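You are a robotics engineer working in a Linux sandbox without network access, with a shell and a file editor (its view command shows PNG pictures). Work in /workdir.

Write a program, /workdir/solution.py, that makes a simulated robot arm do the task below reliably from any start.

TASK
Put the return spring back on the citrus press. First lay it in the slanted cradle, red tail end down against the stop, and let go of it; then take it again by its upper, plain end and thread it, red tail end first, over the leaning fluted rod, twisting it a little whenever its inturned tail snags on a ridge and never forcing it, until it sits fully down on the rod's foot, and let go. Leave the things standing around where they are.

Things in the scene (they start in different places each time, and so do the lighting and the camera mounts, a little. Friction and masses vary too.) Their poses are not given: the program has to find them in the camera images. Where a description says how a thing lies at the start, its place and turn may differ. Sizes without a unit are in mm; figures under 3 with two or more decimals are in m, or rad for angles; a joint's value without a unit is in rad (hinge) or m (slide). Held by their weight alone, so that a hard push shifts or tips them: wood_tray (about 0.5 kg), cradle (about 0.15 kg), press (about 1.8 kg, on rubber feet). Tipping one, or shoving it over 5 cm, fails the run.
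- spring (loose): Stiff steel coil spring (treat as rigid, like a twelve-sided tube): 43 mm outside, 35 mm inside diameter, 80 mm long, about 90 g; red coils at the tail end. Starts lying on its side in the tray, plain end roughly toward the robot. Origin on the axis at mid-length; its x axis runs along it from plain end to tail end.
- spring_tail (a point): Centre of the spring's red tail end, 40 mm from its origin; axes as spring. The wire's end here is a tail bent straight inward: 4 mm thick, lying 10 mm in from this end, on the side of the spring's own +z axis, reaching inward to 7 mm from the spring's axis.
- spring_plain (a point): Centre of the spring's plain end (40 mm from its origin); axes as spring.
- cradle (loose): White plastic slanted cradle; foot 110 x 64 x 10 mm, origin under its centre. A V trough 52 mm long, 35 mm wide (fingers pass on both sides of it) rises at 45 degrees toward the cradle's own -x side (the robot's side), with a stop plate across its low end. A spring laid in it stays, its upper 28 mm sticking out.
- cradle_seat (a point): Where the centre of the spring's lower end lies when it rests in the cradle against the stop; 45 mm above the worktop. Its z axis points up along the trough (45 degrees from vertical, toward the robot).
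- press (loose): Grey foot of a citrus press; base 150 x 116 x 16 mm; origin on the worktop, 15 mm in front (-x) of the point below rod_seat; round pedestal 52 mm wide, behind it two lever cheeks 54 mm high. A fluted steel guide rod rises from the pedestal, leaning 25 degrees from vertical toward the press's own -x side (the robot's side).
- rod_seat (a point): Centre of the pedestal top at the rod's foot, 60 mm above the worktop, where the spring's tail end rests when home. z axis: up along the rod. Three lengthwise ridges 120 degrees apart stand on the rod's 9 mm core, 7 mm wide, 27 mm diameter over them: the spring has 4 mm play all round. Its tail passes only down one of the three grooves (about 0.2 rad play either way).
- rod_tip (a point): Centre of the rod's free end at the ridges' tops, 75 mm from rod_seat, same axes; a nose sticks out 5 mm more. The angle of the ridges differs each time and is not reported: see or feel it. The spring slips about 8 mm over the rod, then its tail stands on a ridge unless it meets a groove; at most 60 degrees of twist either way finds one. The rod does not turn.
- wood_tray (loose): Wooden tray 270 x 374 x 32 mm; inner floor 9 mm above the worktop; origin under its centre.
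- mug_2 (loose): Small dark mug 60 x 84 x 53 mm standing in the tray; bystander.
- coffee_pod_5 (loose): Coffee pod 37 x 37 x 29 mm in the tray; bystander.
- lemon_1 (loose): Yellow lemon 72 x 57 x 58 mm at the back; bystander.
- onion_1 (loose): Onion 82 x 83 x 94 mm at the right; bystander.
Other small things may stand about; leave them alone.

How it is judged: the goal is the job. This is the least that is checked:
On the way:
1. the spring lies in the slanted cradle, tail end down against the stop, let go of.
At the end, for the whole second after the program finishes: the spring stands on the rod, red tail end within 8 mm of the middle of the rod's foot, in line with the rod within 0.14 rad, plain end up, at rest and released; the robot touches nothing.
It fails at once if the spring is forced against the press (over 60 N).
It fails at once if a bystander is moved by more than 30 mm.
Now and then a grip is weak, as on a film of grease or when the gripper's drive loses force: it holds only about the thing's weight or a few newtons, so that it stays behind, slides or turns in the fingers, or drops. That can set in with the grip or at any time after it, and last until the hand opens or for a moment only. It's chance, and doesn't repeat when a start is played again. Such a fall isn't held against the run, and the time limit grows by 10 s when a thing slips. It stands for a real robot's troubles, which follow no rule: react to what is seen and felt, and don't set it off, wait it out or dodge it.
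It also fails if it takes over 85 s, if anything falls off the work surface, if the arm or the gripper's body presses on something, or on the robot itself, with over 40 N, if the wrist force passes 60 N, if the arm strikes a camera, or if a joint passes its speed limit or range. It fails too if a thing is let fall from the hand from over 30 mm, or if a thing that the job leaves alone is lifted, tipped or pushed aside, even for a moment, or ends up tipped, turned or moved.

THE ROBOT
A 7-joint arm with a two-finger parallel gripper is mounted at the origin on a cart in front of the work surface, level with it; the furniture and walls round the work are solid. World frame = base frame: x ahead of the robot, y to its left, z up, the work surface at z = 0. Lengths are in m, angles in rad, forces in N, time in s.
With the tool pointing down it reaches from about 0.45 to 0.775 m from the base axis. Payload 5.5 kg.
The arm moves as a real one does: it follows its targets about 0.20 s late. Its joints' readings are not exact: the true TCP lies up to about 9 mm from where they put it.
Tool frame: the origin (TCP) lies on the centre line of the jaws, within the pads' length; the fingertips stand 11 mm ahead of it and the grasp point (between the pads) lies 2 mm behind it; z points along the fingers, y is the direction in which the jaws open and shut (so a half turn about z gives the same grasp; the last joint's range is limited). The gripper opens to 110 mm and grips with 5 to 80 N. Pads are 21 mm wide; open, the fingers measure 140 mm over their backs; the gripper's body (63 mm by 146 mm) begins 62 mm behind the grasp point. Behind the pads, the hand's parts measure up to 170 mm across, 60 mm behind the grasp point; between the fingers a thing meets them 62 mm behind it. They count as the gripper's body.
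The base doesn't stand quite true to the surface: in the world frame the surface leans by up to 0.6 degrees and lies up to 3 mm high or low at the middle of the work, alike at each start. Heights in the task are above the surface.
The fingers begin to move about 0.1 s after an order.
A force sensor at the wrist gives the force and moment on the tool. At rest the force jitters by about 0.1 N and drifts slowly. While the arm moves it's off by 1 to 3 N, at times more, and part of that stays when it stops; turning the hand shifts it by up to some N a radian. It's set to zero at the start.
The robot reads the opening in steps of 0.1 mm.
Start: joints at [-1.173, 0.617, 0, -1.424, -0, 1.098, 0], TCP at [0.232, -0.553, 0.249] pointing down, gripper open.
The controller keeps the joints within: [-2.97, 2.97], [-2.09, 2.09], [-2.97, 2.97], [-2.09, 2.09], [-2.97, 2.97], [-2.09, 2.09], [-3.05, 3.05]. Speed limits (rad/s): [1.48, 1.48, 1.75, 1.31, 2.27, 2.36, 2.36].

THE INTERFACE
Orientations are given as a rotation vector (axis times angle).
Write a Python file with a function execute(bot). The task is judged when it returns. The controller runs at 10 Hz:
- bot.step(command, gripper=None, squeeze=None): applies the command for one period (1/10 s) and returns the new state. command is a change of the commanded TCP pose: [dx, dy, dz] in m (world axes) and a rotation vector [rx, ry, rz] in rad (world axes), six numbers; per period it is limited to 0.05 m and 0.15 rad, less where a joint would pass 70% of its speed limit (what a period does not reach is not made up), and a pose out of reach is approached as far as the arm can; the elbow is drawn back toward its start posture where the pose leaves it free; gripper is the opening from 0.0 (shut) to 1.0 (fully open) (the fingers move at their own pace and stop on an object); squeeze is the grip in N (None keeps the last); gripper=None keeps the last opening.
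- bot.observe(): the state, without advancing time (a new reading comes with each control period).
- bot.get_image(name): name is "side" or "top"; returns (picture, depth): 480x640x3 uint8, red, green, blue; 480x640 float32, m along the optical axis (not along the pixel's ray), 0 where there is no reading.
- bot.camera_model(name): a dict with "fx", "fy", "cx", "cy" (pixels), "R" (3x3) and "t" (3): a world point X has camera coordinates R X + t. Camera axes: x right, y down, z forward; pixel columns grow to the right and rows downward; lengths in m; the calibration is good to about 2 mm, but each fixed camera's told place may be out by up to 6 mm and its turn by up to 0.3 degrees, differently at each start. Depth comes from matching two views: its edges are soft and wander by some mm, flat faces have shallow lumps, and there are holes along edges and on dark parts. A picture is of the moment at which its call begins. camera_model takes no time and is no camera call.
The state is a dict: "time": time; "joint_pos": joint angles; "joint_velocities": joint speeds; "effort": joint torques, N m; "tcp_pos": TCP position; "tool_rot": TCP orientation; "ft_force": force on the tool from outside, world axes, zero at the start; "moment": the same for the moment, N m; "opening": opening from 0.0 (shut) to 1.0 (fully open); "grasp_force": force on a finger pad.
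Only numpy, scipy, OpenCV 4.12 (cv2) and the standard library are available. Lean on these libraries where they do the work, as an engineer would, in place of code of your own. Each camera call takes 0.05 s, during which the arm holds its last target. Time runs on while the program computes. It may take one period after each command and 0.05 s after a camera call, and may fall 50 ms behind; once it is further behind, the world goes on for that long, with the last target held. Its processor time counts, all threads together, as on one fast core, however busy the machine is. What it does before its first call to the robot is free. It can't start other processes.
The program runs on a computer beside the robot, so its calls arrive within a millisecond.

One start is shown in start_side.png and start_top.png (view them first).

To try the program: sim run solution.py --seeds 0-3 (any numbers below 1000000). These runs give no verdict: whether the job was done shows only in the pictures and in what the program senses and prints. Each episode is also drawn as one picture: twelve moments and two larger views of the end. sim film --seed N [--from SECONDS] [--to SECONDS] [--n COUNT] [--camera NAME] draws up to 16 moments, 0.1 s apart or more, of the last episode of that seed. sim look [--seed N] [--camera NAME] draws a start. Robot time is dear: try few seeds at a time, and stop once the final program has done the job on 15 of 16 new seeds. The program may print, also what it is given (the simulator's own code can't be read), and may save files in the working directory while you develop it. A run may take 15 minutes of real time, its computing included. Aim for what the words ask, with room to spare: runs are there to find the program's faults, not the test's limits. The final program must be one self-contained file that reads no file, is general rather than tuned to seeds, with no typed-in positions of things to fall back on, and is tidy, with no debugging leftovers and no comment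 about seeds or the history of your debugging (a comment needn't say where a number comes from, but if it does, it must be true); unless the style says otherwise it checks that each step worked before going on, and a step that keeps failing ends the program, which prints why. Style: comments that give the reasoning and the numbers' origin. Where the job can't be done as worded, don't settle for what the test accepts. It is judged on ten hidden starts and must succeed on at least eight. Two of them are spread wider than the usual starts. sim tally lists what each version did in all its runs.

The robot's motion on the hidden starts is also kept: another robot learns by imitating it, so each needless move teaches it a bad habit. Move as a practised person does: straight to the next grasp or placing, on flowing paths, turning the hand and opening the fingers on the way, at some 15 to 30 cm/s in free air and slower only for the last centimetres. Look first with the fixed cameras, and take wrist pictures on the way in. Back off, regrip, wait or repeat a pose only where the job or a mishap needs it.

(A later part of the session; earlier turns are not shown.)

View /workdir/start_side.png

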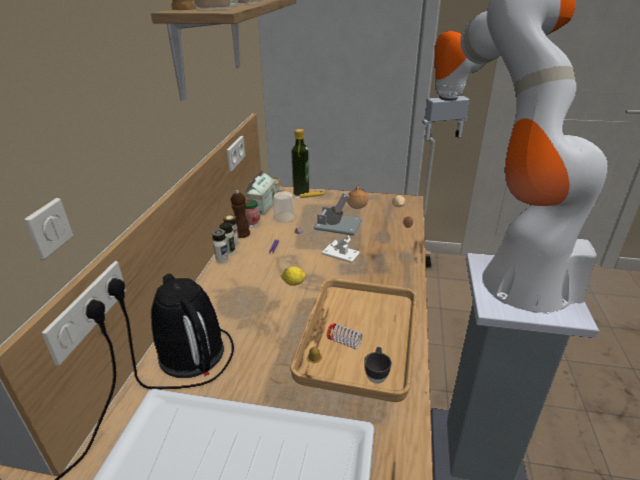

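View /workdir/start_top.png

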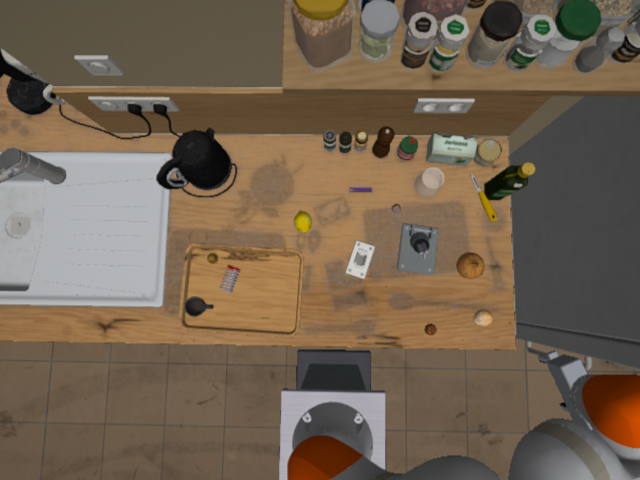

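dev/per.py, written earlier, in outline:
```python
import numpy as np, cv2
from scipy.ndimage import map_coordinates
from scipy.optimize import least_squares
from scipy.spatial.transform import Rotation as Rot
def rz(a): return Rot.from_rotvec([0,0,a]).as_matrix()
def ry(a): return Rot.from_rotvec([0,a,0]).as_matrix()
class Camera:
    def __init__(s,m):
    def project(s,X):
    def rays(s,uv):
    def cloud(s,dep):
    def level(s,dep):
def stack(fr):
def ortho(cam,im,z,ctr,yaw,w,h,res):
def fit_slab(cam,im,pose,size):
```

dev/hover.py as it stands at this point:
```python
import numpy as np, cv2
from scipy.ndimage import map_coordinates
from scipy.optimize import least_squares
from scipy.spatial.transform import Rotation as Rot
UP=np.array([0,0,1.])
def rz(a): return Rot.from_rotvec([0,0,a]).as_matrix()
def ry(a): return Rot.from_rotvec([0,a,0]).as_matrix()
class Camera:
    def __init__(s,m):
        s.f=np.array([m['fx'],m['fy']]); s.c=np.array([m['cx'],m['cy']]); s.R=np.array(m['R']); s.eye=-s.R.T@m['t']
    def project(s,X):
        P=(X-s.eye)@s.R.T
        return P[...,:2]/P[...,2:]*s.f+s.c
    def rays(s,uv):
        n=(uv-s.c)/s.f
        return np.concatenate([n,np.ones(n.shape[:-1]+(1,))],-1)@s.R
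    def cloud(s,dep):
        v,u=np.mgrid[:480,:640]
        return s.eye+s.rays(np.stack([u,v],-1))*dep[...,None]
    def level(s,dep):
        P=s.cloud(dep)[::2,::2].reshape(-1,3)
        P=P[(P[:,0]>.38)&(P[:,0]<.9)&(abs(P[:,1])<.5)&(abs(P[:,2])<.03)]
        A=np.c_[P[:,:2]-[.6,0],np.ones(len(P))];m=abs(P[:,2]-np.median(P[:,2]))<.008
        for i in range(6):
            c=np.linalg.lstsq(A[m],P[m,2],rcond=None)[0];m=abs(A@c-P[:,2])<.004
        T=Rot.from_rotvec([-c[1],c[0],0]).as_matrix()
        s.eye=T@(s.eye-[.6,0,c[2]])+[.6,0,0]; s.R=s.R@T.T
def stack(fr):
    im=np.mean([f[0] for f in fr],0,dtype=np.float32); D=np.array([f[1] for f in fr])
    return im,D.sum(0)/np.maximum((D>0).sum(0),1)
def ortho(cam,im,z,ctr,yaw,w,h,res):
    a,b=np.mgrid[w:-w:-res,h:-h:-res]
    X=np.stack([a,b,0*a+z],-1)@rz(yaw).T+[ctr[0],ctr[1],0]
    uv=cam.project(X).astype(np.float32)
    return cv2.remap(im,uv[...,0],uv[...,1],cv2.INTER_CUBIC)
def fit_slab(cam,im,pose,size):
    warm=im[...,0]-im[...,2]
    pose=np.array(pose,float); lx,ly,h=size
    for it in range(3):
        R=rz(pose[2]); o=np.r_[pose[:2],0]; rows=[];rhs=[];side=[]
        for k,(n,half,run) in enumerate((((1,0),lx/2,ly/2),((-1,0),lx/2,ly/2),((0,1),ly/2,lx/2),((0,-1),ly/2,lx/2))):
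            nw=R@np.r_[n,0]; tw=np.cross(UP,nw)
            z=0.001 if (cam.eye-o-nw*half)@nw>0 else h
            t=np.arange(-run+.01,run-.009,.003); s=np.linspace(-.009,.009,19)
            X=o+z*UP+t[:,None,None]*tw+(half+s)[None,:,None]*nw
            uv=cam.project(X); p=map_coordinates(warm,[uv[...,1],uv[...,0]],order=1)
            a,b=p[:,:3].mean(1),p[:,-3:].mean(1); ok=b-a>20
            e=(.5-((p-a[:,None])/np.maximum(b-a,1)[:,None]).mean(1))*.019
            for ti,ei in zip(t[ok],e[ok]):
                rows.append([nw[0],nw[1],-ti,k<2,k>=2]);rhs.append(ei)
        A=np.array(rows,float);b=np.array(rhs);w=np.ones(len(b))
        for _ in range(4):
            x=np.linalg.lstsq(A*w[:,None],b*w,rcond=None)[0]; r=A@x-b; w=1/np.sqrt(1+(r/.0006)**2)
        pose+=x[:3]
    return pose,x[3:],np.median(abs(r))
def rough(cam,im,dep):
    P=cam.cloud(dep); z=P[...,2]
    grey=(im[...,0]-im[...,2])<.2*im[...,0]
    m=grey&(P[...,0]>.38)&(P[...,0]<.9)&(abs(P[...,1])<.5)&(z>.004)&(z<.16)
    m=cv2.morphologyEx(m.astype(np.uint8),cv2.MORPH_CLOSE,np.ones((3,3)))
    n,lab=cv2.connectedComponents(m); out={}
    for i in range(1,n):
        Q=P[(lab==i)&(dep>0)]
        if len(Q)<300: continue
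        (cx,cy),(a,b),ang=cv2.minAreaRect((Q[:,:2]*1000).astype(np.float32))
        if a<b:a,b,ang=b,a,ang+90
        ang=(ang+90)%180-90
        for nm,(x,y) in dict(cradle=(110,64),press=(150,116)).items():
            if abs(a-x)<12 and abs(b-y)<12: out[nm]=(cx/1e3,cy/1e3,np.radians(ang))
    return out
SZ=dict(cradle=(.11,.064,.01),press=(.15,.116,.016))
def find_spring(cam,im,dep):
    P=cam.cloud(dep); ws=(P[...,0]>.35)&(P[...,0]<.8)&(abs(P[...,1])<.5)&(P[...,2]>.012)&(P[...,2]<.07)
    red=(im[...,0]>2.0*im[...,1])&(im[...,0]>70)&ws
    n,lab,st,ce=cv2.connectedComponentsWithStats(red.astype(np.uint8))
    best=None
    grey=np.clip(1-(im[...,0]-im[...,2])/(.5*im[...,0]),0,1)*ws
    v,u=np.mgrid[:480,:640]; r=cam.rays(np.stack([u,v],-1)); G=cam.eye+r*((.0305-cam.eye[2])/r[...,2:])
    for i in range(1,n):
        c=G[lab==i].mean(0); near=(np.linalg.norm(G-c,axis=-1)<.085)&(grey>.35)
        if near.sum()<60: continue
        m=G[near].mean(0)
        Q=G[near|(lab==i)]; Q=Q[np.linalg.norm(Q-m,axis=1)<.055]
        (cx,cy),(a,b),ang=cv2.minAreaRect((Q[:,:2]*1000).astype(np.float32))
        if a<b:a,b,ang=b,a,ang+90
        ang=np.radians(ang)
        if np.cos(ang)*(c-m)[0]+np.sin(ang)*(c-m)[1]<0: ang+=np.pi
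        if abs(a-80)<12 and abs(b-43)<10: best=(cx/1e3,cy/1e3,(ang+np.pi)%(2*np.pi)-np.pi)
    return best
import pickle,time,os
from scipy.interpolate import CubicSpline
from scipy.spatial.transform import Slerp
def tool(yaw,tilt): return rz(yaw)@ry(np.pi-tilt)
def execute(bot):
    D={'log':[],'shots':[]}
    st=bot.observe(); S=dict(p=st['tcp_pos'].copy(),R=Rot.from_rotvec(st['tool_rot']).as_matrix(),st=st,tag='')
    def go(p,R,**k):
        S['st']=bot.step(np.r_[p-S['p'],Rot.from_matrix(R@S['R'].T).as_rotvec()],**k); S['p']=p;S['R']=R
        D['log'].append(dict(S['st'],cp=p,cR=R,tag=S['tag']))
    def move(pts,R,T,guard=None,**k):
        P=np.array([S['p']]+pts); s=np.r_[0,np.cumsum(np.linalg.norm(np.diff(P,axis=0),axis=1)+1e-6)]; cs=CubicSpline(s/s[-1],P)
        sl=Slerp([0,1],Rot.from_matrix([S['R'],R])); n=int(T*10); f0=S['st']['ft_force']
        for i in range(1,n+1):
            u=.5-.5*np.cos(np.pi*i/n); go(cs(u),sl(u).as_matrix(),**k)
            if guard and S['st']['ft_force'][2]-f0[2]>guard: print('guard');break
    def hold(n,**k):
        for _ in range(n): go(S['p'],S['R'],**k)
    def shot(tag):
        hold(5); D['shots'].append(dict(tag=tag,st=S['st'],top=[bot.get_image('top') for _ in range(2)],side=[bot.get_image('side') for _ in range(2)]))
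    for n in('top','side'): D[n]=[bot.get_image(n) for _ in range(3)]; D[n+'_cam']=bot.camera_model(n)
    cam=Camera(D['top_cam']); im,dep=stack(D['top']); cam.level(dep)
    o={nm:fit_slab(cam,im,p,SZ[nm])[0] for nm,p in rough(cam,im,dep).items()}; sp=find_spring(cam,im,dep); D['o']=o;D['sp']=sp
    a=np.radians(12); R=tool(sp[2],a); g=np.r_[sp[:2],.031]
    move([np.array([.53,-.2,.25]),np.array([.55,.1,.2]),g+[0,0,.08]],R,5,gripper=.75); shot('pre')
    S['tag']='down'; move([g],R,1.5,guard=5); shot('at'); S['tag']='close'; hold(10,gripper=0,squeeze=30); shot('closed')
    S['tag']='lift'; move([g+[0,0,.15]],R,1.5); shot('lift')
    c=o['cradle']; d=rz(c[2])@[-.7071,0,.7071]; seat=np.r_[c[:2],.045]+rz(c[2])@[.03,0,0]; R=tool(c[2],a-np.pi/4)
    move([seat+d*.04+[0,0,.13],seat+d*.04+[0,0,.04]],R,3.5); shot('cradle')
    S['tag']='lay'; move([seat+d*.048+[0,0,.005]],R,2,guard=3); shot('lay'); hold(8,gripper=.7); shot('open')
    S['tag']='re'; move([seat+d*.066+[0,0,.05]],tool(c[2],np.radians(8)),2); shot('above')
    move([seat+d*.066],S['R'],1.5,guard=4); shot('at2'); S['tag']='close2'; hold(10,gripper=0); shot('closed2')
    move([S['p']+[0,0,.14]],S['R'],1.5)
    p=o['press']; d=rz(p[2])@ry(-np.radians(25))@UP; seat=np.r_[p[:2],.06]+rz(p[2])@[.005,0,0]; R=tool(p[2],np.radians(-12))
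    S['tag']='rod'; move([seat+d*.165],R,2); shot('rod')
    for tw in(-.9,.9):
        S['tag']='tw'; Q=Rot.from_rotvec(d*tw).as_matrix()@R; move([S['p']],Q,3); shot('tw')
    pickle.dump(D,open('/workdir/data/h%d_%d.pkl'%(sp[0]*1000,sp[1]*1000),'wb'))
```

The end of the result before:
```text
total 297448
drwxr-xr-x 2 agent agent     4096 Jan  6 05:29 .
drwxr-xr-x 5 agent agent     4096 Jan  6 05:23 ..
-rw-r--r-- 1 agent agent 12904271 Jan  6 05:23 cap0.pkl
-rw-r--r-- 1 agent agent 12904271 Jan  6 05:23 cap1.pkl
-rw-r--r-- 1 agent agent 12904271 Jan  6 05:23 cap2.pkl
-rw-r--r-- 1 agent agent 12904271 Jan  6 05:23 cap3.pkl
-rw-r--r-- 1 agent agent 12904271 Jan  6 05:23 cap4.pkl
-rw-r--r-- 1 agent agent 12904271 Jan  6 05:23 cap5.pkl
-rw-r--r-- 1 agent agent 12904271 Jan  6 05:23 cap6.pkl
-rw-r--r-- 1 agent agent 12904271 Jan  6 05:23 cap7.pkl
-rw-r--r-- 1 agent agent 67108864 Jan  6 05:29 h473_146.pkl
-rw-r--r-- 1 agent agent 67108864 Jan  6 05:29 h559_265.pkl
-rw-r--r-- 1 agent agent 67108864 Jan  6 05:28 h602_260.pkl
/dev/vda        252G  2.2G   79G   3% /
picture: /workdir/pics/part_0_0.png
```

```bash
cd /workdir; rm data/h*; sed -i '$d' dev/hover.py; cat >> dev/hover.py <<'E'
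    nm='/workdir/data/h%d'%(sp[0]*1000); os.makedirs(nm,exist_ok=True)
    for i,s in enumerate(D.pop('shots')): pickle.dump(s,open(nm+'/s%02d.pkl'%i,'wb'))
    pickle.dump(D,open(nm+'/main.pkl','wb'))
E
sim run dev/hover.py --seeds 1-3; ls data
cat > dev/v3.py <<'E'
from per import *
import pickle,sys,glob
nm=sys.argv[1]; D=pickle.load(open(nm+'/main.pkl','rb')); A=[];B=[]
cam=Camera(D['top_cam']); sc=Camera(D['side_cam'])
for f in sorted(glob.glob(nm+'/s*.pkl')):
    s=pickle.load(open(f,'rb'))
    for c,n,L,h,k in((sc,'side',A,40,5),(cam,'top',B,66,3)):
        u,v=c.project(s['st']['tcp_pos']+[0,0,.02 if n=='side' else .1]).astype(int); im,_=stack(s[n])
        I=cv2.resize(im[v-h:v+h,u-h:u+h,::-1],None,fx=k,fy=k,interpolation=cv2.INTER_CUBIC).clip(0,255).astype(np.uint8)
        cv2.putText(I,s['tag'],(5,20),0,.7,(0,255,255)); L.append(I)
for L,n in((A,'a'),(B,'b')):
    L.pop(1); cv2.imwrite('pics/%s.png'%n,np.vstack([np.hstack(L[i:i+4]) for i in range(0,12,4)]))
E
python3 dev/v3.py data/h602
```

View /workdir/pics/a.png

View /workdir/pics/b.png

```text
seed 1: ran (40.16 s, 0.16 s of it while the program computed)
  peaks (forces smoothed over 0.04 s; joint_speed as a share of its limit): {'wrist_N': 1.41, 'joint_speed': 0.49}
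seed 2: ran (40.14 s, 0.14 s of it while the program computed)
  peaks (forces smoothed over 0.04 s; joint_speed as a share of its limit): {'wrist_N': 1.77, 'joint_speed': 0.45}
seed 3: ran (40.29 s, 0.29 s of it while the program computed)
  peaks (forces smoothed over 0.04 s; joint_speed as a share of its limit): {'wrist_N': 1.59, 'joint_speed': 0.61}
seed 1 drawn, picture: /workdir/pics/film_14_1.png
seed 2 drawn, picture: /workdir/pics/film_14_2.png
seed 3 drawn, picture: /workdir/pics/film_14_3.png
3 run
cap0.pkl
cap1.pkl
cap2.pkl
cap3.pkl
cap4.pkl
cap5.pkl
cap6.pkl
cap7.pkl
h473
h564
h602
```

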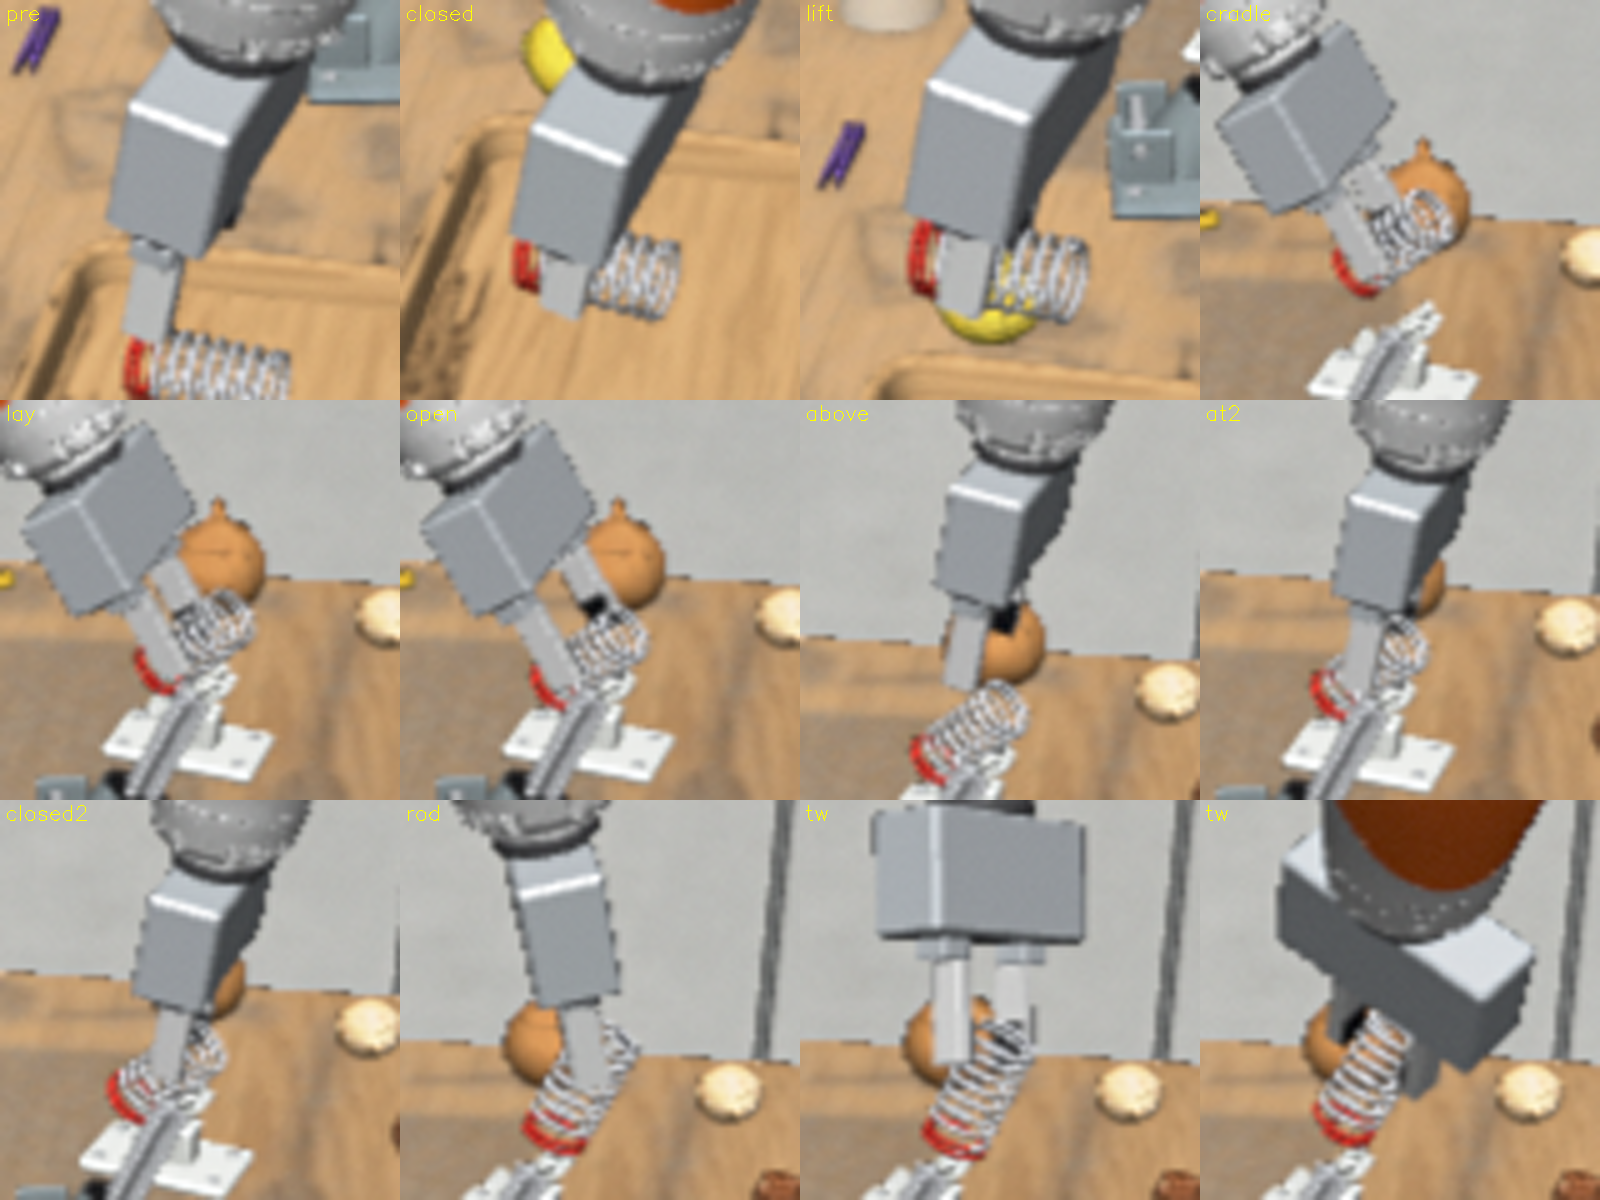

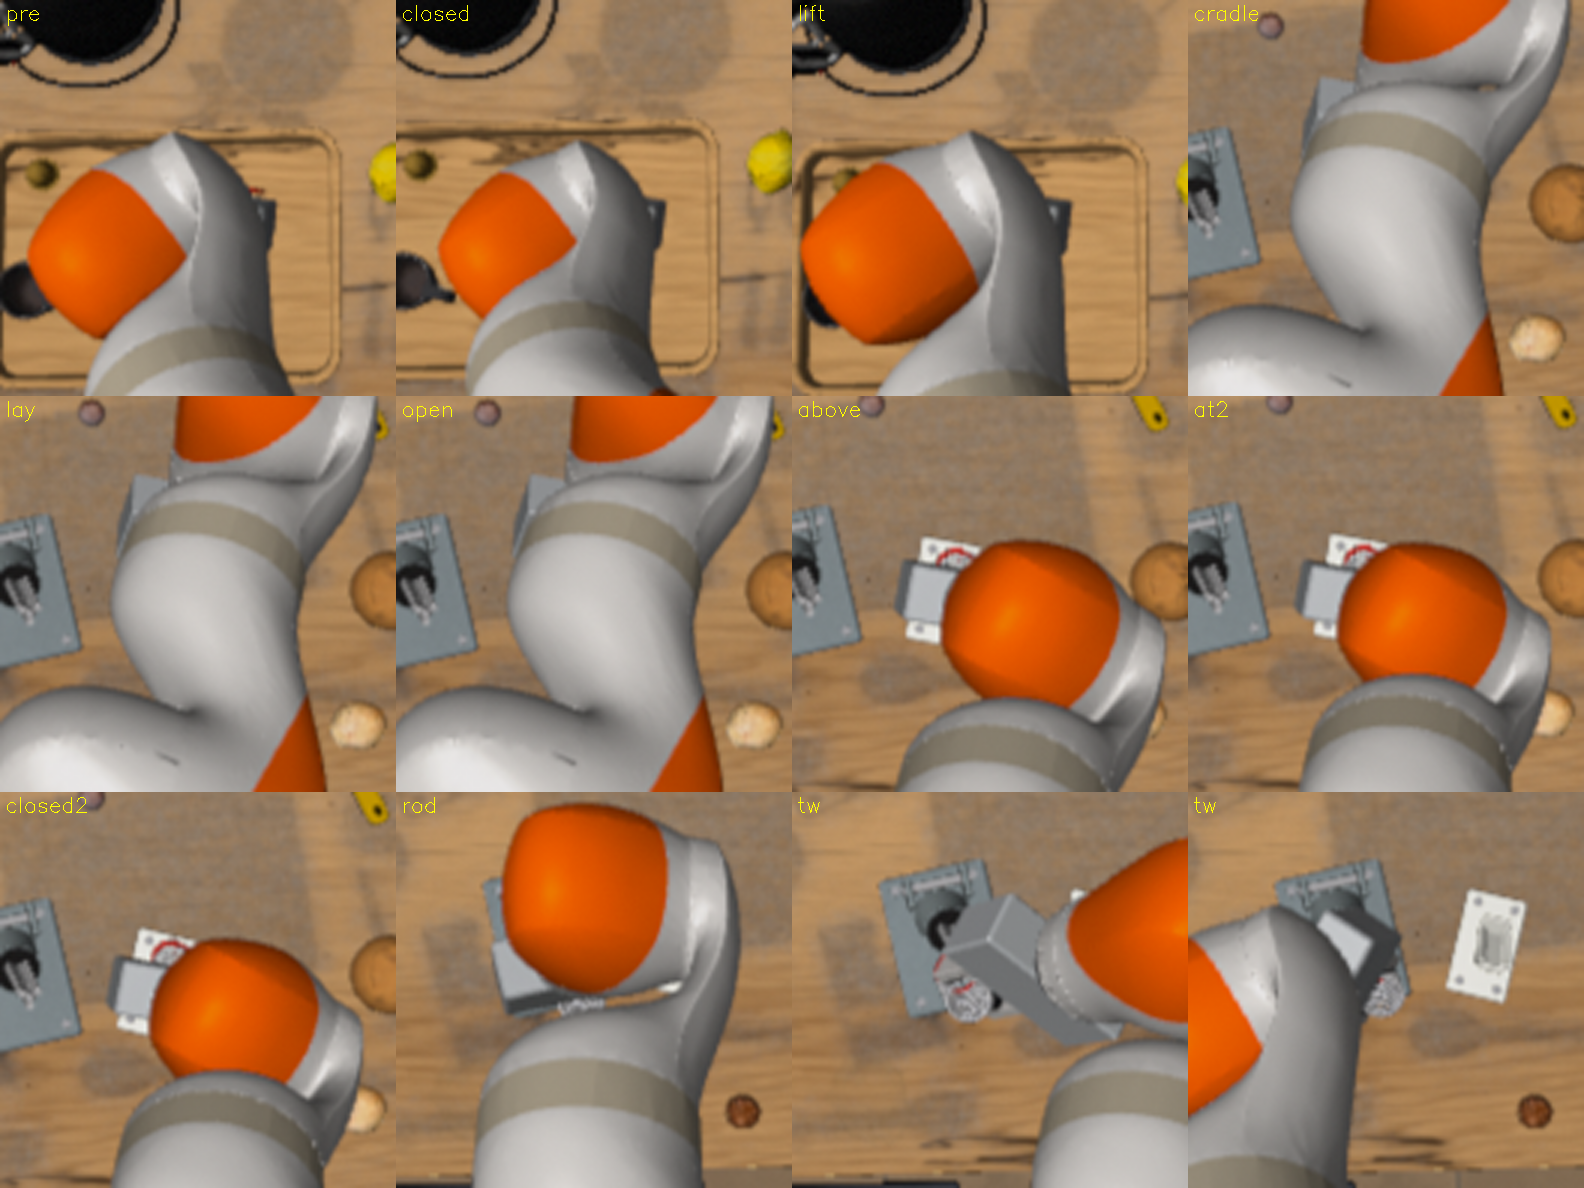

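```bash
cd /workdir; cat > dev/an.py <<'E'
from per import *
import pickle,glob
np.set_printoptions(precision=2,suppress=True,linewidth=170)
def fk(q):
    R=rz(q[0])@ry(q[1]); p=np.array([0,0,.36])+R@UP*.42
    R=R@rz(q[2])@ry(-q[3]); w=p+R@UP*.4
    R=R@rz(q[4])@ry(q[5])@rz(q[6]); return w+R@UP*.273,R
D=pickle.load(open('data/h602/main.pkl','rb'))
for i,l in enumerate(D['log']):
    p,R=fk(l['joint_pos']); Rm=Rot.from_rotvec(l['tool_rot']).as_matrix()
    if i%4==0 or l['tag'] in('close',): print('%5.1f'%l['time'],l['tag'],(p-l['tcp_pos'])*1e3,round(Rot.from_matrix(R@Rm.T).magnitude(),3),(l['tcp_pos']-l['cp'])*1e3,l['ft_force'],l['moment']*1000,round(l['opening']*110,1),round(l['grasp_force'],1),l['joint_pos'][[2,3,5]])
sc=Camera(D['side_cam']); A=[]
for k in (3,4,7,10,11):
    s=pickle.load(open('data/h602/s%02d.pkl'%k,'rb')); u,v=sc.project(s['st']['tcp_pos']+[0,0,.02]).astype(int); z0=((s['st']['tcp_pos']-sc.eye)@sc.R.T)[2]
    col=[]
    for dep in (s['side'][0][1],):
        c=cv2.applyColorMap(np.clip((dep-z0+.15)/.3*255,0,255).astype(np.uint8),cv2.COLORMAP_TURBO); c[dep==0]=0
        col.append(c)
    col.append(np.clip(128+2*(s['side'][0][0].astype(int)-D['side'][0][0]),0,255).astype(np.uint8)[...,::-1])
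    A.append(np.vstack([cv2.resize(c[v-40:v+40,u-35:u+35],None,fx=5,fy=5,interpolation=0) for c in col]))
cv2.imwrite('pics/a.png',np.hstack(A))
# lumps
for n in('top','side'):
    a,b=[cv2.GaussianBlur(np.where(x>0,x,cv2.medianBlur(x,3)),(0,0),3) for x in (D[n][0][1],D[n][2][1])]; c=Camera(D[n+'_cam']); c.level(a); P=c.cloud(a); m=(abs(P[...,2])<.005)&(abs(P[...,0]-.55)<.15)&(abs(P[...,1])<.4)
    m=cv2.erode(m.astype(np.uint8),np.ones((11,11)))>0
    print(n,np.std(P[...,2][m])*1e3,np.std((a-b)[m])*1e3/1.41)
E
python3 dev/an.py
```

View /workdir/pics/a.png

```text
  0.5  [ 0.  -0.  -0.5] 0.0 [-1.27 -0.37  0.04] [-0.06 -0.09  0.05] [-18.47   9.1    2.43] 110.0 0.0 [ 0.   -1.42  1.1 ]
  0.9  [ 0.  -0.  -0.5] 0.0 [-17.85  -6.     0.44] [-1.34 -0.48  0.47] [-10.94  46.11   3.69] 82.5 0.0 [ 0.01 -1.42  1.1 ]
  1.3  [ 0.  -0.  -0.5] 0.0 [-31.05 -14.31   0.33] [-0.28 -1.28 -1.72] [-19.48  40.82 -13.01] 82.5 0.0 [ 0.02 -1.41  1.09]
  1.7  [ 0.01 -0.01 -0.5 ] 0.0 [-34.62 -25.11  -0.42] [-0.59 -1.33 -0.36] [ 6.33 31.52 -8.27] 82.5 0.0 [ 0.05 -1.4   1.08]
  2.1  [ 0.02 -0.01 -0.5 ] 0.0 [-28.94 -37.19  -1.17] [-0.12 -0.59  0.4 ] [ 5.02 33.46  2.02] 82.5 0.0 [ 0.07 -1.41  1.06]
  2.5  [ 0.03 -0.02 -0.5 ] 0.0 [-18.05 -48.05  -0.73] [ 0.51 -0.38  1.14] [33.22 78.04 -9.63] 82.5 0.0 [ 0.1  -1.48  1.01]
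  2.9  [ 0.04 -0.02 -0.5 ] 0.0 [ -7.54 -54.83   1.7 ] [0.22 0.55 0.13] [ 45.14 111.73   2.62] 82.5 0.0 [ 0.13 -1.59  0.94]
  3.3  [ 0.06 -0.02 -0.5 ] 0.0 [ -1.75 -55.73   6.02] [ 1.96 -0.77  1.94] [ 60.83 165.37  -3.37] 82.5 0.0 [ 0.15 -1.7   0.87]
  3.7  [ 0.07 -0.02 -0.49] 0.0 [ -1.69 -50.73  11.16] [ 0.03 -1.16  0.1 ] [ 76.8  215.42  10.05] 82.5 0.0 [ 0.17 -1.76  0.8 ]
  4.1  [ 0.08 -0.02 -0.49] 0.0 [ -5.2  -41.12  15.09] [-1.59  0.69  0.2 ] [ 82.77 250.82   3.84] 82.5 0.0 [ 0.16 -1.74  0.75]
  4.5  [ 0.09 -0.02 -0.49] 0.0 [ -8.32 -29.13  15.79] [-1.6   0.67  0.26] [ 77.54 281.02   3.71] 82.5 0.0 [ 0.13 -1.66  0.71]
  4.9  [ 0.1  -0.02 -0.49] 0.0 [ -7.99 -17.08  12.17] [ 0.16  0.26 -0.63] [ 58.45 285.6   18.34] 82.5 0.0 [ 0.1  -1.56  0.7 ]
  5.3  [ 0.1  -0.02 -0.49] 0.0 [-3.63 -6.01  4.93] [ 0.01  0.64 -0.5 ] [ 59.84 293.95  22.89] 82.5 0.0 [ 0.08 -1.49  0.69]
  5.7  [ 0.1  -0.02 -0.49] 0.0 [-0.14 -0.19  0.14] [0.08 0.05 0.28] [ 40.01 296.49  14.92] 82.5 0.0 [ 0.05 -1.47  0.69]
  6.3 down [ 0.1  -0.02 -0.49] 0.0 [0.02 0.   2.99] [-0.04  0.33  0.45] [ 34.51 304.21   5.8 ] 82.5 0.0 [ 0.03 -1.47  0.69]
  6.7 down [ 0.1  -0.02 -0.49] 0.0 [ 0.05  0.04 12.91] [ 1.13  0.27 -0.01] [ 34.6  299.49  12.6 ] 82.5 0.0 [ 0.02 -1.47  0.66]
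  7.1 down [ 0.1  -0.02 -0.49] 0.0 [ 0.05  0.05 14.9 ] [1.8  0.08 0.93] [ 36.81 308.34   2.41] 82.5 0.0 [-0.   -1.46  0.61]
  7.5 down [ 0.1  -0.02 -0.49] 0.0 [-0.02  0.01  7.04] [-0.06  0.32 -0.09] [ 34.2  315.14  -5.69] 82.5 0.0 [-0.02 -1.46  0.57]
  7.9 down [ 0.1  -0.02 -0.49] 0.0 [-0.02 -0.    0.22] [-0.11  0.1  -0.04] [ 31.61 317.73  11.67] 82.5 0.0 [-0.03 -1.45  0.56]
  8.4 close [ 0.1  -0.02 -0.49] 0.0 [-0.  0.  0.] [0.05 0.04 0.13] [ 30.33 305.23  -0.95] 82.5 0.0 [-0.04 -1.45  0.56]
  8.5 close [ 0.1  -0.02 -0.49] 0.0 [-0.01 -0.04 -0.01] [-0.19  0.14  0.26] [  2.69 322.74   0.44] 56.6 0.1 [-0.04 -1.45  0.56]
  8.6 close [ 0.1  -0.02 -0.49] 0.0 [-0.01  0.01 -0.  ] [ 0.06  0.07 -0.02] [ 58.05 290.95  -7.27] 43.0 29.5 [-0.04 -1.45  0.56]
  8.7 close [ 0.1  -0.02 -0.49] 0.0 [0. 0. 0.] [0.05 0.19 0.02] [ 41.18 287.06   6.29] 43.0 29.5 [-0.04 -1.45  0.56]
  8.8 close [ 0.1  -0.02 -0.49] 0.0 [-0. -0. -0.] [0.02 0.1  0.28] [ 24.71 298.14  -7.29] 42.6 27.0 [-0.05 -1.45  0.56]
  8.9 close [ 0.1  -0.02 -0.49] 0.0 [ 0.01 -0.01  0.01] [0.01 0.06 0.25] [ 12.55 282.25   3.71] 42.6 26.9 [-0.05 -1.45  0.56]
  9.0 close [ 0.1  -0.02 -0.49] 0.0 [ 0.01 -0.01  0.01] [ 0.12 -0.07  0.31] [ -2.32 283.54 -21.17] 42.6 26.9 [-0.05 -1.45  0.56]
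  9.1 close [ 0.1  -0.02 -0.49] 0.0 [ 0.01 -0.01  0.01] [ 0.11 -0.02  0.36] [-10.91 283.98  -9.19] 42.6 26.9 [-0.05 -1.45  0.56]
  9.2 close [ 0.1  -0.02 -0.49] 0.0 [ 0.01 -0.01  0.01] [ 0.06 -0.04  0.41] [-11.9  285.35 -11.6 ] 42.6 26.9 [-0.05 -1.45  0.56]
  9.3 close [ 0.1  -0.02 -0.49] 0.0 [ 0.01 -0.01  0.01] [ 0.04 -0.05  0.54] [-11.72 279.62  -5.59] 42.6 26.9 [-0.05 -1.45  0.56]
  9.4 close [ 0.1  -0.02 -0.49] 0.0 [ 0.02 -0.02  0.02] [ 0.07 -0.13  0.65] [-28.28 265.29 -21.43] 42.6 26.9 [-0.05 -1.45  0.56]
  9.5 close [ 0.1  -0.02 -0.49] 0.0 [ 0.02 -0.02  0.02] [ 0.02 -0.19  0.58] [-27.41 261.88 -22.93] 42.6 26.9 [-0.06 -1.45  0.56]
  9.6 close [ 0.1  -0.02 -0.49] 0.0 [ 0.02 -0.02  0.02] [ 0.09 -0.16  0.89] [-34.17 262.63 -20.9 ] 42.6 26.9 [-0.06 -1.45  0.56]
  9.7 close [ 0.1  -0.02 -0.49] 0.0 [ 0.03 -0.02  0.02] [ 0.12 -0.2   0.75] [-38.5  271.67 -11.09] 42.6 26.9 [-0.06 -1.45  0.56]
  9.8 close [ 0.1  -0.02 -0.49] 0.0 [ 0.03 -0.02  0.03] [ 0.   -0.3   0.88] [-42.34 257.16  -9.11] 42.6 26.9 [-0.06 -1.45  0.56]
 10.3 lift [ 0.1  -0.02 -0.49] 0.0 [ -0.1   -0.05 -10.73] [ 0.12  0.13 -1.52] [ 41.6  348.9   -6.18] 42.6 26.9 [-0.06 -1.46  0.56]
 10.7 lift [ 0.1  -0.02 -0.49] 0.0 [  0.06   0.02 -27.  ] [ 0.71  0.39 -1.25] [ 34.67 342.99   2.82] 42.6 26.9 [-0.06 -1.46  0.62]
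 11.1 lift [ 0.1  -0.02 -0.49] 0.0 [  0.21   0.08 -25.85] [-0.71  0.68 -1.23] [ 36.67 329.07   0.27] 42.6 26.9 [-0.06 -1.46  0.71]
 11.5 lift [ 0.1  -0.02 -0.49] 0.0 [ 0.1   0.07 -7.62] [ 0.32 -0.44  0.09] [ 28.85 323.68  14.9 ] 42.6 26.9 [-0.06 -1.45  0.79]
 11.9 lift [ 0.1  -0.02 -0.49] 0.0 [-0.03 -0.01 -0.2 ] [ 0.22  0.06 -0.63] [ 27.24 333.    -2.03] 42.6 26.9 [-0.06 -1.44  0.8 ]
 12.5 lift [ 0.1  -0.02 -0.49] 0.0 [ 2.22 15.15 -7.68] [ 0.16  0.85 -1.86] [103.27 322.52  10.1 ] 42.6 26.9 [-0.06 -1.45  0.81]
 12.9 lift [ 0.08 -0.01 -0.49] 0.0 [  7.09  43.16 -20.14] [-0.19  1.58 -0.34] [ 82.39 268.75  11.42] 42.6 26.9 [-0.04 -1.5   0.85]
 13.3 lift [ 0.04 -0.01 -0.5 ] 0.0 [ 10.19  58.11 -22.08] [ 0.16  0.83 -2.8 ] [ 35.76 130.65   2.79] 42.6 26.9 [-0.03 -1.54  0.99]
 13.7 lift [-0.02  0.   -0.5 ] 0.0 [ 10.16  56.95 -11.65] [-0.7  -2.42 -2.26] [-41.11 -51.4  -13.13] 42.6 26.9 [-0.04 -1.48  1.19]
 14.1 lift [-0.08  0.02 -0.49] 0.0 [ 7.58 42.79  6.71] [ 1.22 -0.12  0.41] [-104.42 -262.17    2.16] 42.6 26.9 [-0.07 -1.34  1.39]
 14.5 lift [-0.15  0.03 -0.48] 0.0 [ 4.15 23.29 23.83] [-1.71 -1.46 -1.51] [-156.93 -468.22   10.33] 42.6 26.9 [-0.09 -1.19  1.53]
 14.9 lift [-0.2   0.04 -0.45] 0.0 [ 1.5   7.14 31.01] [-1.71 -2.15 -1.04] [-184.28 -672.07   16.9 ] 42.6 26.9 [-0.09 -1.09  1.59]
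 15.3 lift [-0.24  0.05 -0.43] 0.0 [ 0.15 -0.61 24.39] [-0.23  0.69 -0.15] [-186.57 -822.28   -4.28] 42.6 26.9 [-0.09 -1.01  1.61]
 15.7 lift [-0.26  0.06 -0.42] 0.0 [-0.09 -0.7   6.68] [ 0.38  0.55 -0.96] [-198.9  -900.83  -10.54] 42.6 26.9 [-0.08 -0.96  1.62]
 16.1 lift [-0.27  0.06 -0.42] 0.0 [-0.01 -0.01  0.09] [-0.21  0.29 -0.73] [-206.37 -898.67    2.5 ] 42.6 26.9 [-0.08 -0.95  1.62]
 16.7 lay [-0.27  0.06 -0.42] 0.0 [ 0.24 -0.04  1.15] [-0.07  0.05 -0.53] [-194.38 -888.96   -2.29] 42.6 26.9 [-0.08 -0.95  1.62]
 17.1 lay [-0.27  0.06 -0.42] 0.0 [ 0.64 -0.14  3.32] [-0.15  0.39 -1.04] [-201.93 -891.12   -0.77] 42.6 26.9 [-0.07 -0.96  1.61]
 17.5 lay [-0.27  0.06 -0.42] 0.0 [ 0.81 -0.18  4.24] [ 0.35  0.48 -0.83] [-213.78 -880.23  -12.07] 42.6 26.9 [-0.07 -0.96  1.6 ]
 17.9 lay [-0.27  0.06 -0.42] 0.0 [ 0.67 -0.15  3.54] [-0.   -0.11 -1.05] [-217.15 -888.7     1.8 ] 42.6 26.9 [-0.07 -0.97  1.58]
 18.3 lay [-0.27  0.06 -0.42] 0.0 [ 0.27 -0.06  1.46] [ 0.56  0.11 -1.  ] [-202.97 -890.14   -3.9 ] 42.6 26.9 [-0.06 -0.97  1.57]
 18.7 lay [-0.27  0.06 -0.42] 0.0 [0.   0.   0.01] [ 0.11  0.4  -0.84] [-183.69 -873.74   -4.99] 42.6 26.9 [-0.06 -0.97  1.57]
 19.3 lay [-0.27  0.06 -0.42] 0.0 [-0.  0. -0.] [0.05 0.21 0.08] [-183.42 -802.15   -4.87] 66.7 0.0 [-0.06 -0.97  1.57]
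 19.7 lay [-0.27  0.06 -0.42] 0.0 [-0. -0.  0.] [-0.1   0.29  0.05] [-181.32 -776.19  -10.04] 76.9 0.0 [-0.06 -0.97  1.57]
 20.1 lay [-0.27  0.06 -0.42] 0.0 [-0. -0.  0.] [0.07 0.38 0.03] [-177.04 -787.05   -0.34] 77.1 0.0 [-0.06 -0.97  1.57]
 20.7 re [-0.27  0.06 -0.42] 0.0 [ 0.09 -0.02 -0.36] [0.08 0.3  0.04] [-179.4  -804.99  -10.55] 77.1 0.0 [-0.06 -0.97  1.57]
 21.1 re [-0.25  0.05 -0.43] 0.0 [ 1.05 -0.25 -4.78] [-0.27 -0.32 -0.41] [-168.98 -746.45   -1.14] 77.1 0.0 [-0.05 -1.04  1.5 ]
 21.5 re [-0.18  0.04 -0.47] 0.0 [ 1.91 -0.54 -8.1 ] [-0.17 -0.13 -0.78] [-126.08 -524.88    2.03] 77.1 0.0 [-0.04 -1.22  1.3 ]
 21.9 re [-0.08  0.02 -0.49] 0.0 [ 2.01 -0.51 -8.4 ] [ 0.02 -1.1   0.65] [ -51.65 -215.39    4.26] 77.1 0.0 [-0.02 -1.45  1.02]
 22.3 re [ 0.02 -0.   -0.5 ] 0.0 [ 1.28 -0.26 -5.44] [0.29 0.3  0.59] [ 4.59 51.78 -6.07] 77.1 0.0 [ 0.   -1.64  0.77]
 22.7 re [ 0.06 -0.01 -0.5 ] 0.0 [ 0.14 -0.04 -0.73] [-0.38 -0.1   0.41] [ 39.64 197.78  -1.3 ] 77.1 0.0 [ 0.03 -1.72  0.65]
 23.1 re [ 0.07 -0.01 -0.5 ] 0.0 [-0.   -0.01 -0.01] [-0.07  0.18  0.19] [ 39.31 195.03   2.33] 77.1 0.0 [ 0.03 -1.73  0.64]
 23.7 re [ 0.07 -0.01 -0.5 ] 0.0 [ 0.02 -0.02  5.26] [0.38 0.37 0.68] [ 20.73 209.15   2.33] 77.1 0.0 [ 0.03 -1.73  0.63]
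 24.1 re [ 0.07 -0.01 -0.5 ] 0.0 [ 0.03 -0.02  9.51] [0.62 0.72 0.83] [ 36.32 209.18   8.25] 77.1 0.0 [ 0.03 -1.73  0.6 ]
 24.5 re [ 0.07 -0.01 -0.5 ] 0.0 [ 0.01 -0.01  7.51] [ 0.07 -0.59  0.91] [ 33.8  214.52  -1.93] 77.1 0.0 [ 0.03 -1.74  0.57]
 24.9 re [ 0.07 -0.01 -0.5 ] 0.0 [-0.02  0.01  1.07] [ 0.07  0.67 -0.22] [ 45.18 207.58  -0.09] 77.1 0.0 [ 0.03 -1.74  0.54]
 25.3 re [ 0.07 -0.01 -0.5 ] 0.0 [-0.    0.    0.02] [ 0.   -0.03 -0.04] [ 22.25 209.76  -1.03] 77.1 0.0 [ 0.03 -1.74  0.54]
 25.9 close2 [ 0.07 -0.01 -0.5 ] 0.0 [-0.01  0.01 -0.02] [ 0.23  0.17 -0.42] [ 52.82 191.9   14.01] 42.7 29.6 [ 0.03 -1.74  0.54]
 26.3 close2 [ 0.07 -0.01 -0.5 ] 0.0 [-0.01  0.01 -0.02] [ 0.26  0.06 -0.53] [ 51.13 182.53  10.6 ] 42.7 29.6 [ 0.03 -1.74  0.54]
 26.7 close2 [ 0.07 -0.01 -0.5 ] 0.0 [-0.01  0.01 -0.02] [ 0.29  0.01 -0.45] [ 43.41 188.91   4.45] 42.7 29.6 [ 0.03 -1.74  0.54]
 27.3 close2 [ 0.07 -0.01 -0.5 ] 0.0 [-0.04  0.03 -1.49] [ 0.12  0.15 -0.84] [ 67.74 180.92  -0.46] 42.7 29.6 [ 0.03 -1.74  0.54]
 27.7 close2 [ 0.07 -0.01 -0.5 ] 0.0 [ -0.05   0.01 -19.08] [-0.07  1.37 -1.12] [ 27.32 252.47   1.49] 42.7 29.6 [ 0.03 -1.74  0.57]
 28.1 close2 [ 0.07 -0.01 -0.5 ] 0.0 [  0.16  -0.09 -27.  ] [-0.59 -1.47 -1.33] [ 44.87 232.31  12.29] 42.7 29.6 [ 0.03 -1.72  0.67]
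 28.5 close2 [ 0.07 -0.01 -0.5 ] 0.0 [  0.16  -0.09 -17.13] [0.55 1.45 0.41] [ 40.5  224.94  -0.21] 42.7 29.6 [ 0.03 -1.7   0.78]
 28.9 rod [ 0.07 -0.01 -0.5 ] 0.0 [ 0.72 -3.07 -0.68] [-0.11  0.21 -0.57] [ 20.93 226.12 -13.2 ] 42.7 29.6 [ 0.03 -1.68  0.83]
 29.3 rod [ 0.05 -0.01 -0.5 ] 0.0 [  3.34 -14.22   2.09] [ 0.6  -0.19 -0.39] [ 13.88 178.74  -9.5 ] 42.7 29.6 [ 0.03 -1.68  0.86]
 29.7 rod [ 0.01 -0.01 -0.5 ] 0.0 [  4.97 -20.51   3.03] [-1.3   0.82 -0.51] [12.78 35.64 -3.82] 42.7 29.6 [ 0.04 -1.69  0.93]
 30.1 rod [-0.05 -0.01 -0.5 ] 0.0 [  4.66 -19.02   2.79] [-1.42  0.55  0.01] [  36.59 -143.38   -3.02] 42.7 29.6 [ 0.05 -1.69  1.02]
 30.5 rod [-0.09 -0.02 -0.49] 0.0 [  2.52 -10.3    1.5 ] [-0.36  1.67 -2.17] [  81.96 -282.93   -7.18] 42.7 29.6 [ 0.06 -1.68  1.09]
 30.9 rod [-0.1  -0.02 -0.49] 0.0 [ 0.16 -0.64  0.06] [-0.27 -0.04 -0.7 ] [  64.4  -342.3    -1.65] 42.7 29.6 [ 0.06 -1.68  1.11]
 31.5 tw [-0.1  -0.02 -0.49] 0.0 [-0.02  0.01 -0.02] [-0.18  0.06 -0.95] [  62.15 -337.14    5.84] 42.7 29.6 [ 0.04 -1.68  1.12]
 31.9 tw [-0.1  -0.01 -0.49] 0.0 [-0.03  0.02 -0.03] [-0.25  0.3  -1.18] [  44.83 -343.39    0.36] 42.7 29.6 [ 0.03 -1.67  1.12]
 32.3 tw [-0.11  0.02 -0.49] 0.0 [-0.07  0.02 -0.06] [ 0.49  1.28 -0.24] [ -65.15 -353.48    5.6 ] 42.7 29.6 [ 0.02 -1.66  1.14]
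 32.7 tw [-0.11  0.06 -0.48] 0.0 [-0.11  0.02 -0.1 ] [-0.33 -0.07 -0.83] [-209.96 -353.11    4.8 ] 42.7 29.6 [ 0.02 -1.64  1.17]
 33.1 tw [-0.1   0.12 -0.48] 0.0 [-0.13  0.03 -0.12] [-0.13 -0.15 -1.28] [-400.13 -344.13   -3.31] 42.7 29.6 [ 0.02 -1.63  1.2 ]
 33.5 tw [-0.08  0.17 -0.46] 0.0 [-0.11  0.03 -0.11] [-0.71  0.24 -0.54] [-559.8  -270.86   -3.25] 42.7 29.6 [ 0.03 -1.63  1.21]
 33.9 tw [-0.06  0.2  -0.45] 0.0 [-0.07  0.01 -0.08] [ 0.24 -0.82 -1.3 ] [-695.26 -193.91   -6.47] 42.7 29.6 [ 0.04 -1.64  1.22]
 34.3 tw [-0.05  0.23 -0.44] 0.0 [-0.04 -0.02 -0.05] [-0.14 -0.06 -0.51] [-748.32 -168.15   -1.5 ] 42.7 29.6 [ 0.05 -1.65  1.21]
 34.7 tw [-0.05  0.23 -0.44] 0.0 [-0.02 -0.01 -0.03] [-0.26  0.12 -1.08] [-780.85 -164.      7.06] 42.7 29.6 [ 0.07 -1.65  1.21]
 35.3 tw [-0.05  0.23 -0.44] 0.0 [-0.02 -0.02 -0.03] [-0.09 -0.15 -1.11] [-774.53 -157.7    -8.41] 42.7 29.6 [ 0.09 -1.65  1.21]
 35.7 tw [-0.06  0.21 -0.45] 0.0 [-0.1  -0.   -0.08] [ 0.15 -0.06 -1.52] [-726.16 -202.64   -9.55] 42.7 29.6 [ 0.1  -1.64  1.21]
 36.1 tw [-0.09  0.15 -0.47] 0.0 [-0.26  0.07 -0.22] [-0.58  0.79 -1.22] [-521.18 -294.91   15.88] 42.7 29.6 [ 0.11 -1.63  1.2 ]
 36.5 tw [-0.11  0.06 -0.48] 0.0 [-0.46 -0.01 -0.38] [0.01 0.08 0.78] [-213.06 -361.5    14.5 ] 42.7 29.6 [ 0.11 -1.64  1.17]
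 36.9 tw [-0.09 -0.05 -0.49] 0.0 [-0.47 -0.16 -0.4 ] [-0.58  1.04 -1.3 ] [ 169.64 -319.16   10.1 ] 42.7 29.6 [ 0.1  -1.7   1.09]
 37.3 tw [-0.05 -0.14 -0.48] 0.0 [-0.32 -0.35 -0.27] [ 0.04  1.89 -0.78] [ 478.58 -148.94   -5.52] 42.7 29.6 [ 0.07 -1.8   0.98]
 37.7 tw [ 0.   -0.2  -0.46] 0.0 [-0.12 -0.29 -0.1 ] [-0.25  0.76 -1.87] [679.77  28.7   -8.08] 42.7 29.6 [ 0.03 -1.9   0.87]
 38.1 tw [ 0.04 -0.23 -0.44] 0.0 [-0.05 -0.04 -0.04] [-0.24  0.47 -1.37] [751.36 147.83   3.6 ] 42.7 29.6 [-0.01 -1.96  0.81]
 38.5 tw [ 0.04 -0.23 -0.44] 0.0 [-0.03  0.01 -0.03] [-0.4   0.35 -1.1 ] [762.5  163.33   5.35] 42.7 29.6 [-0.01 -1.97  0.8 ]
top 0.9752677442565808 0.71891093
side 1.6360459027141983 0.76657283
```

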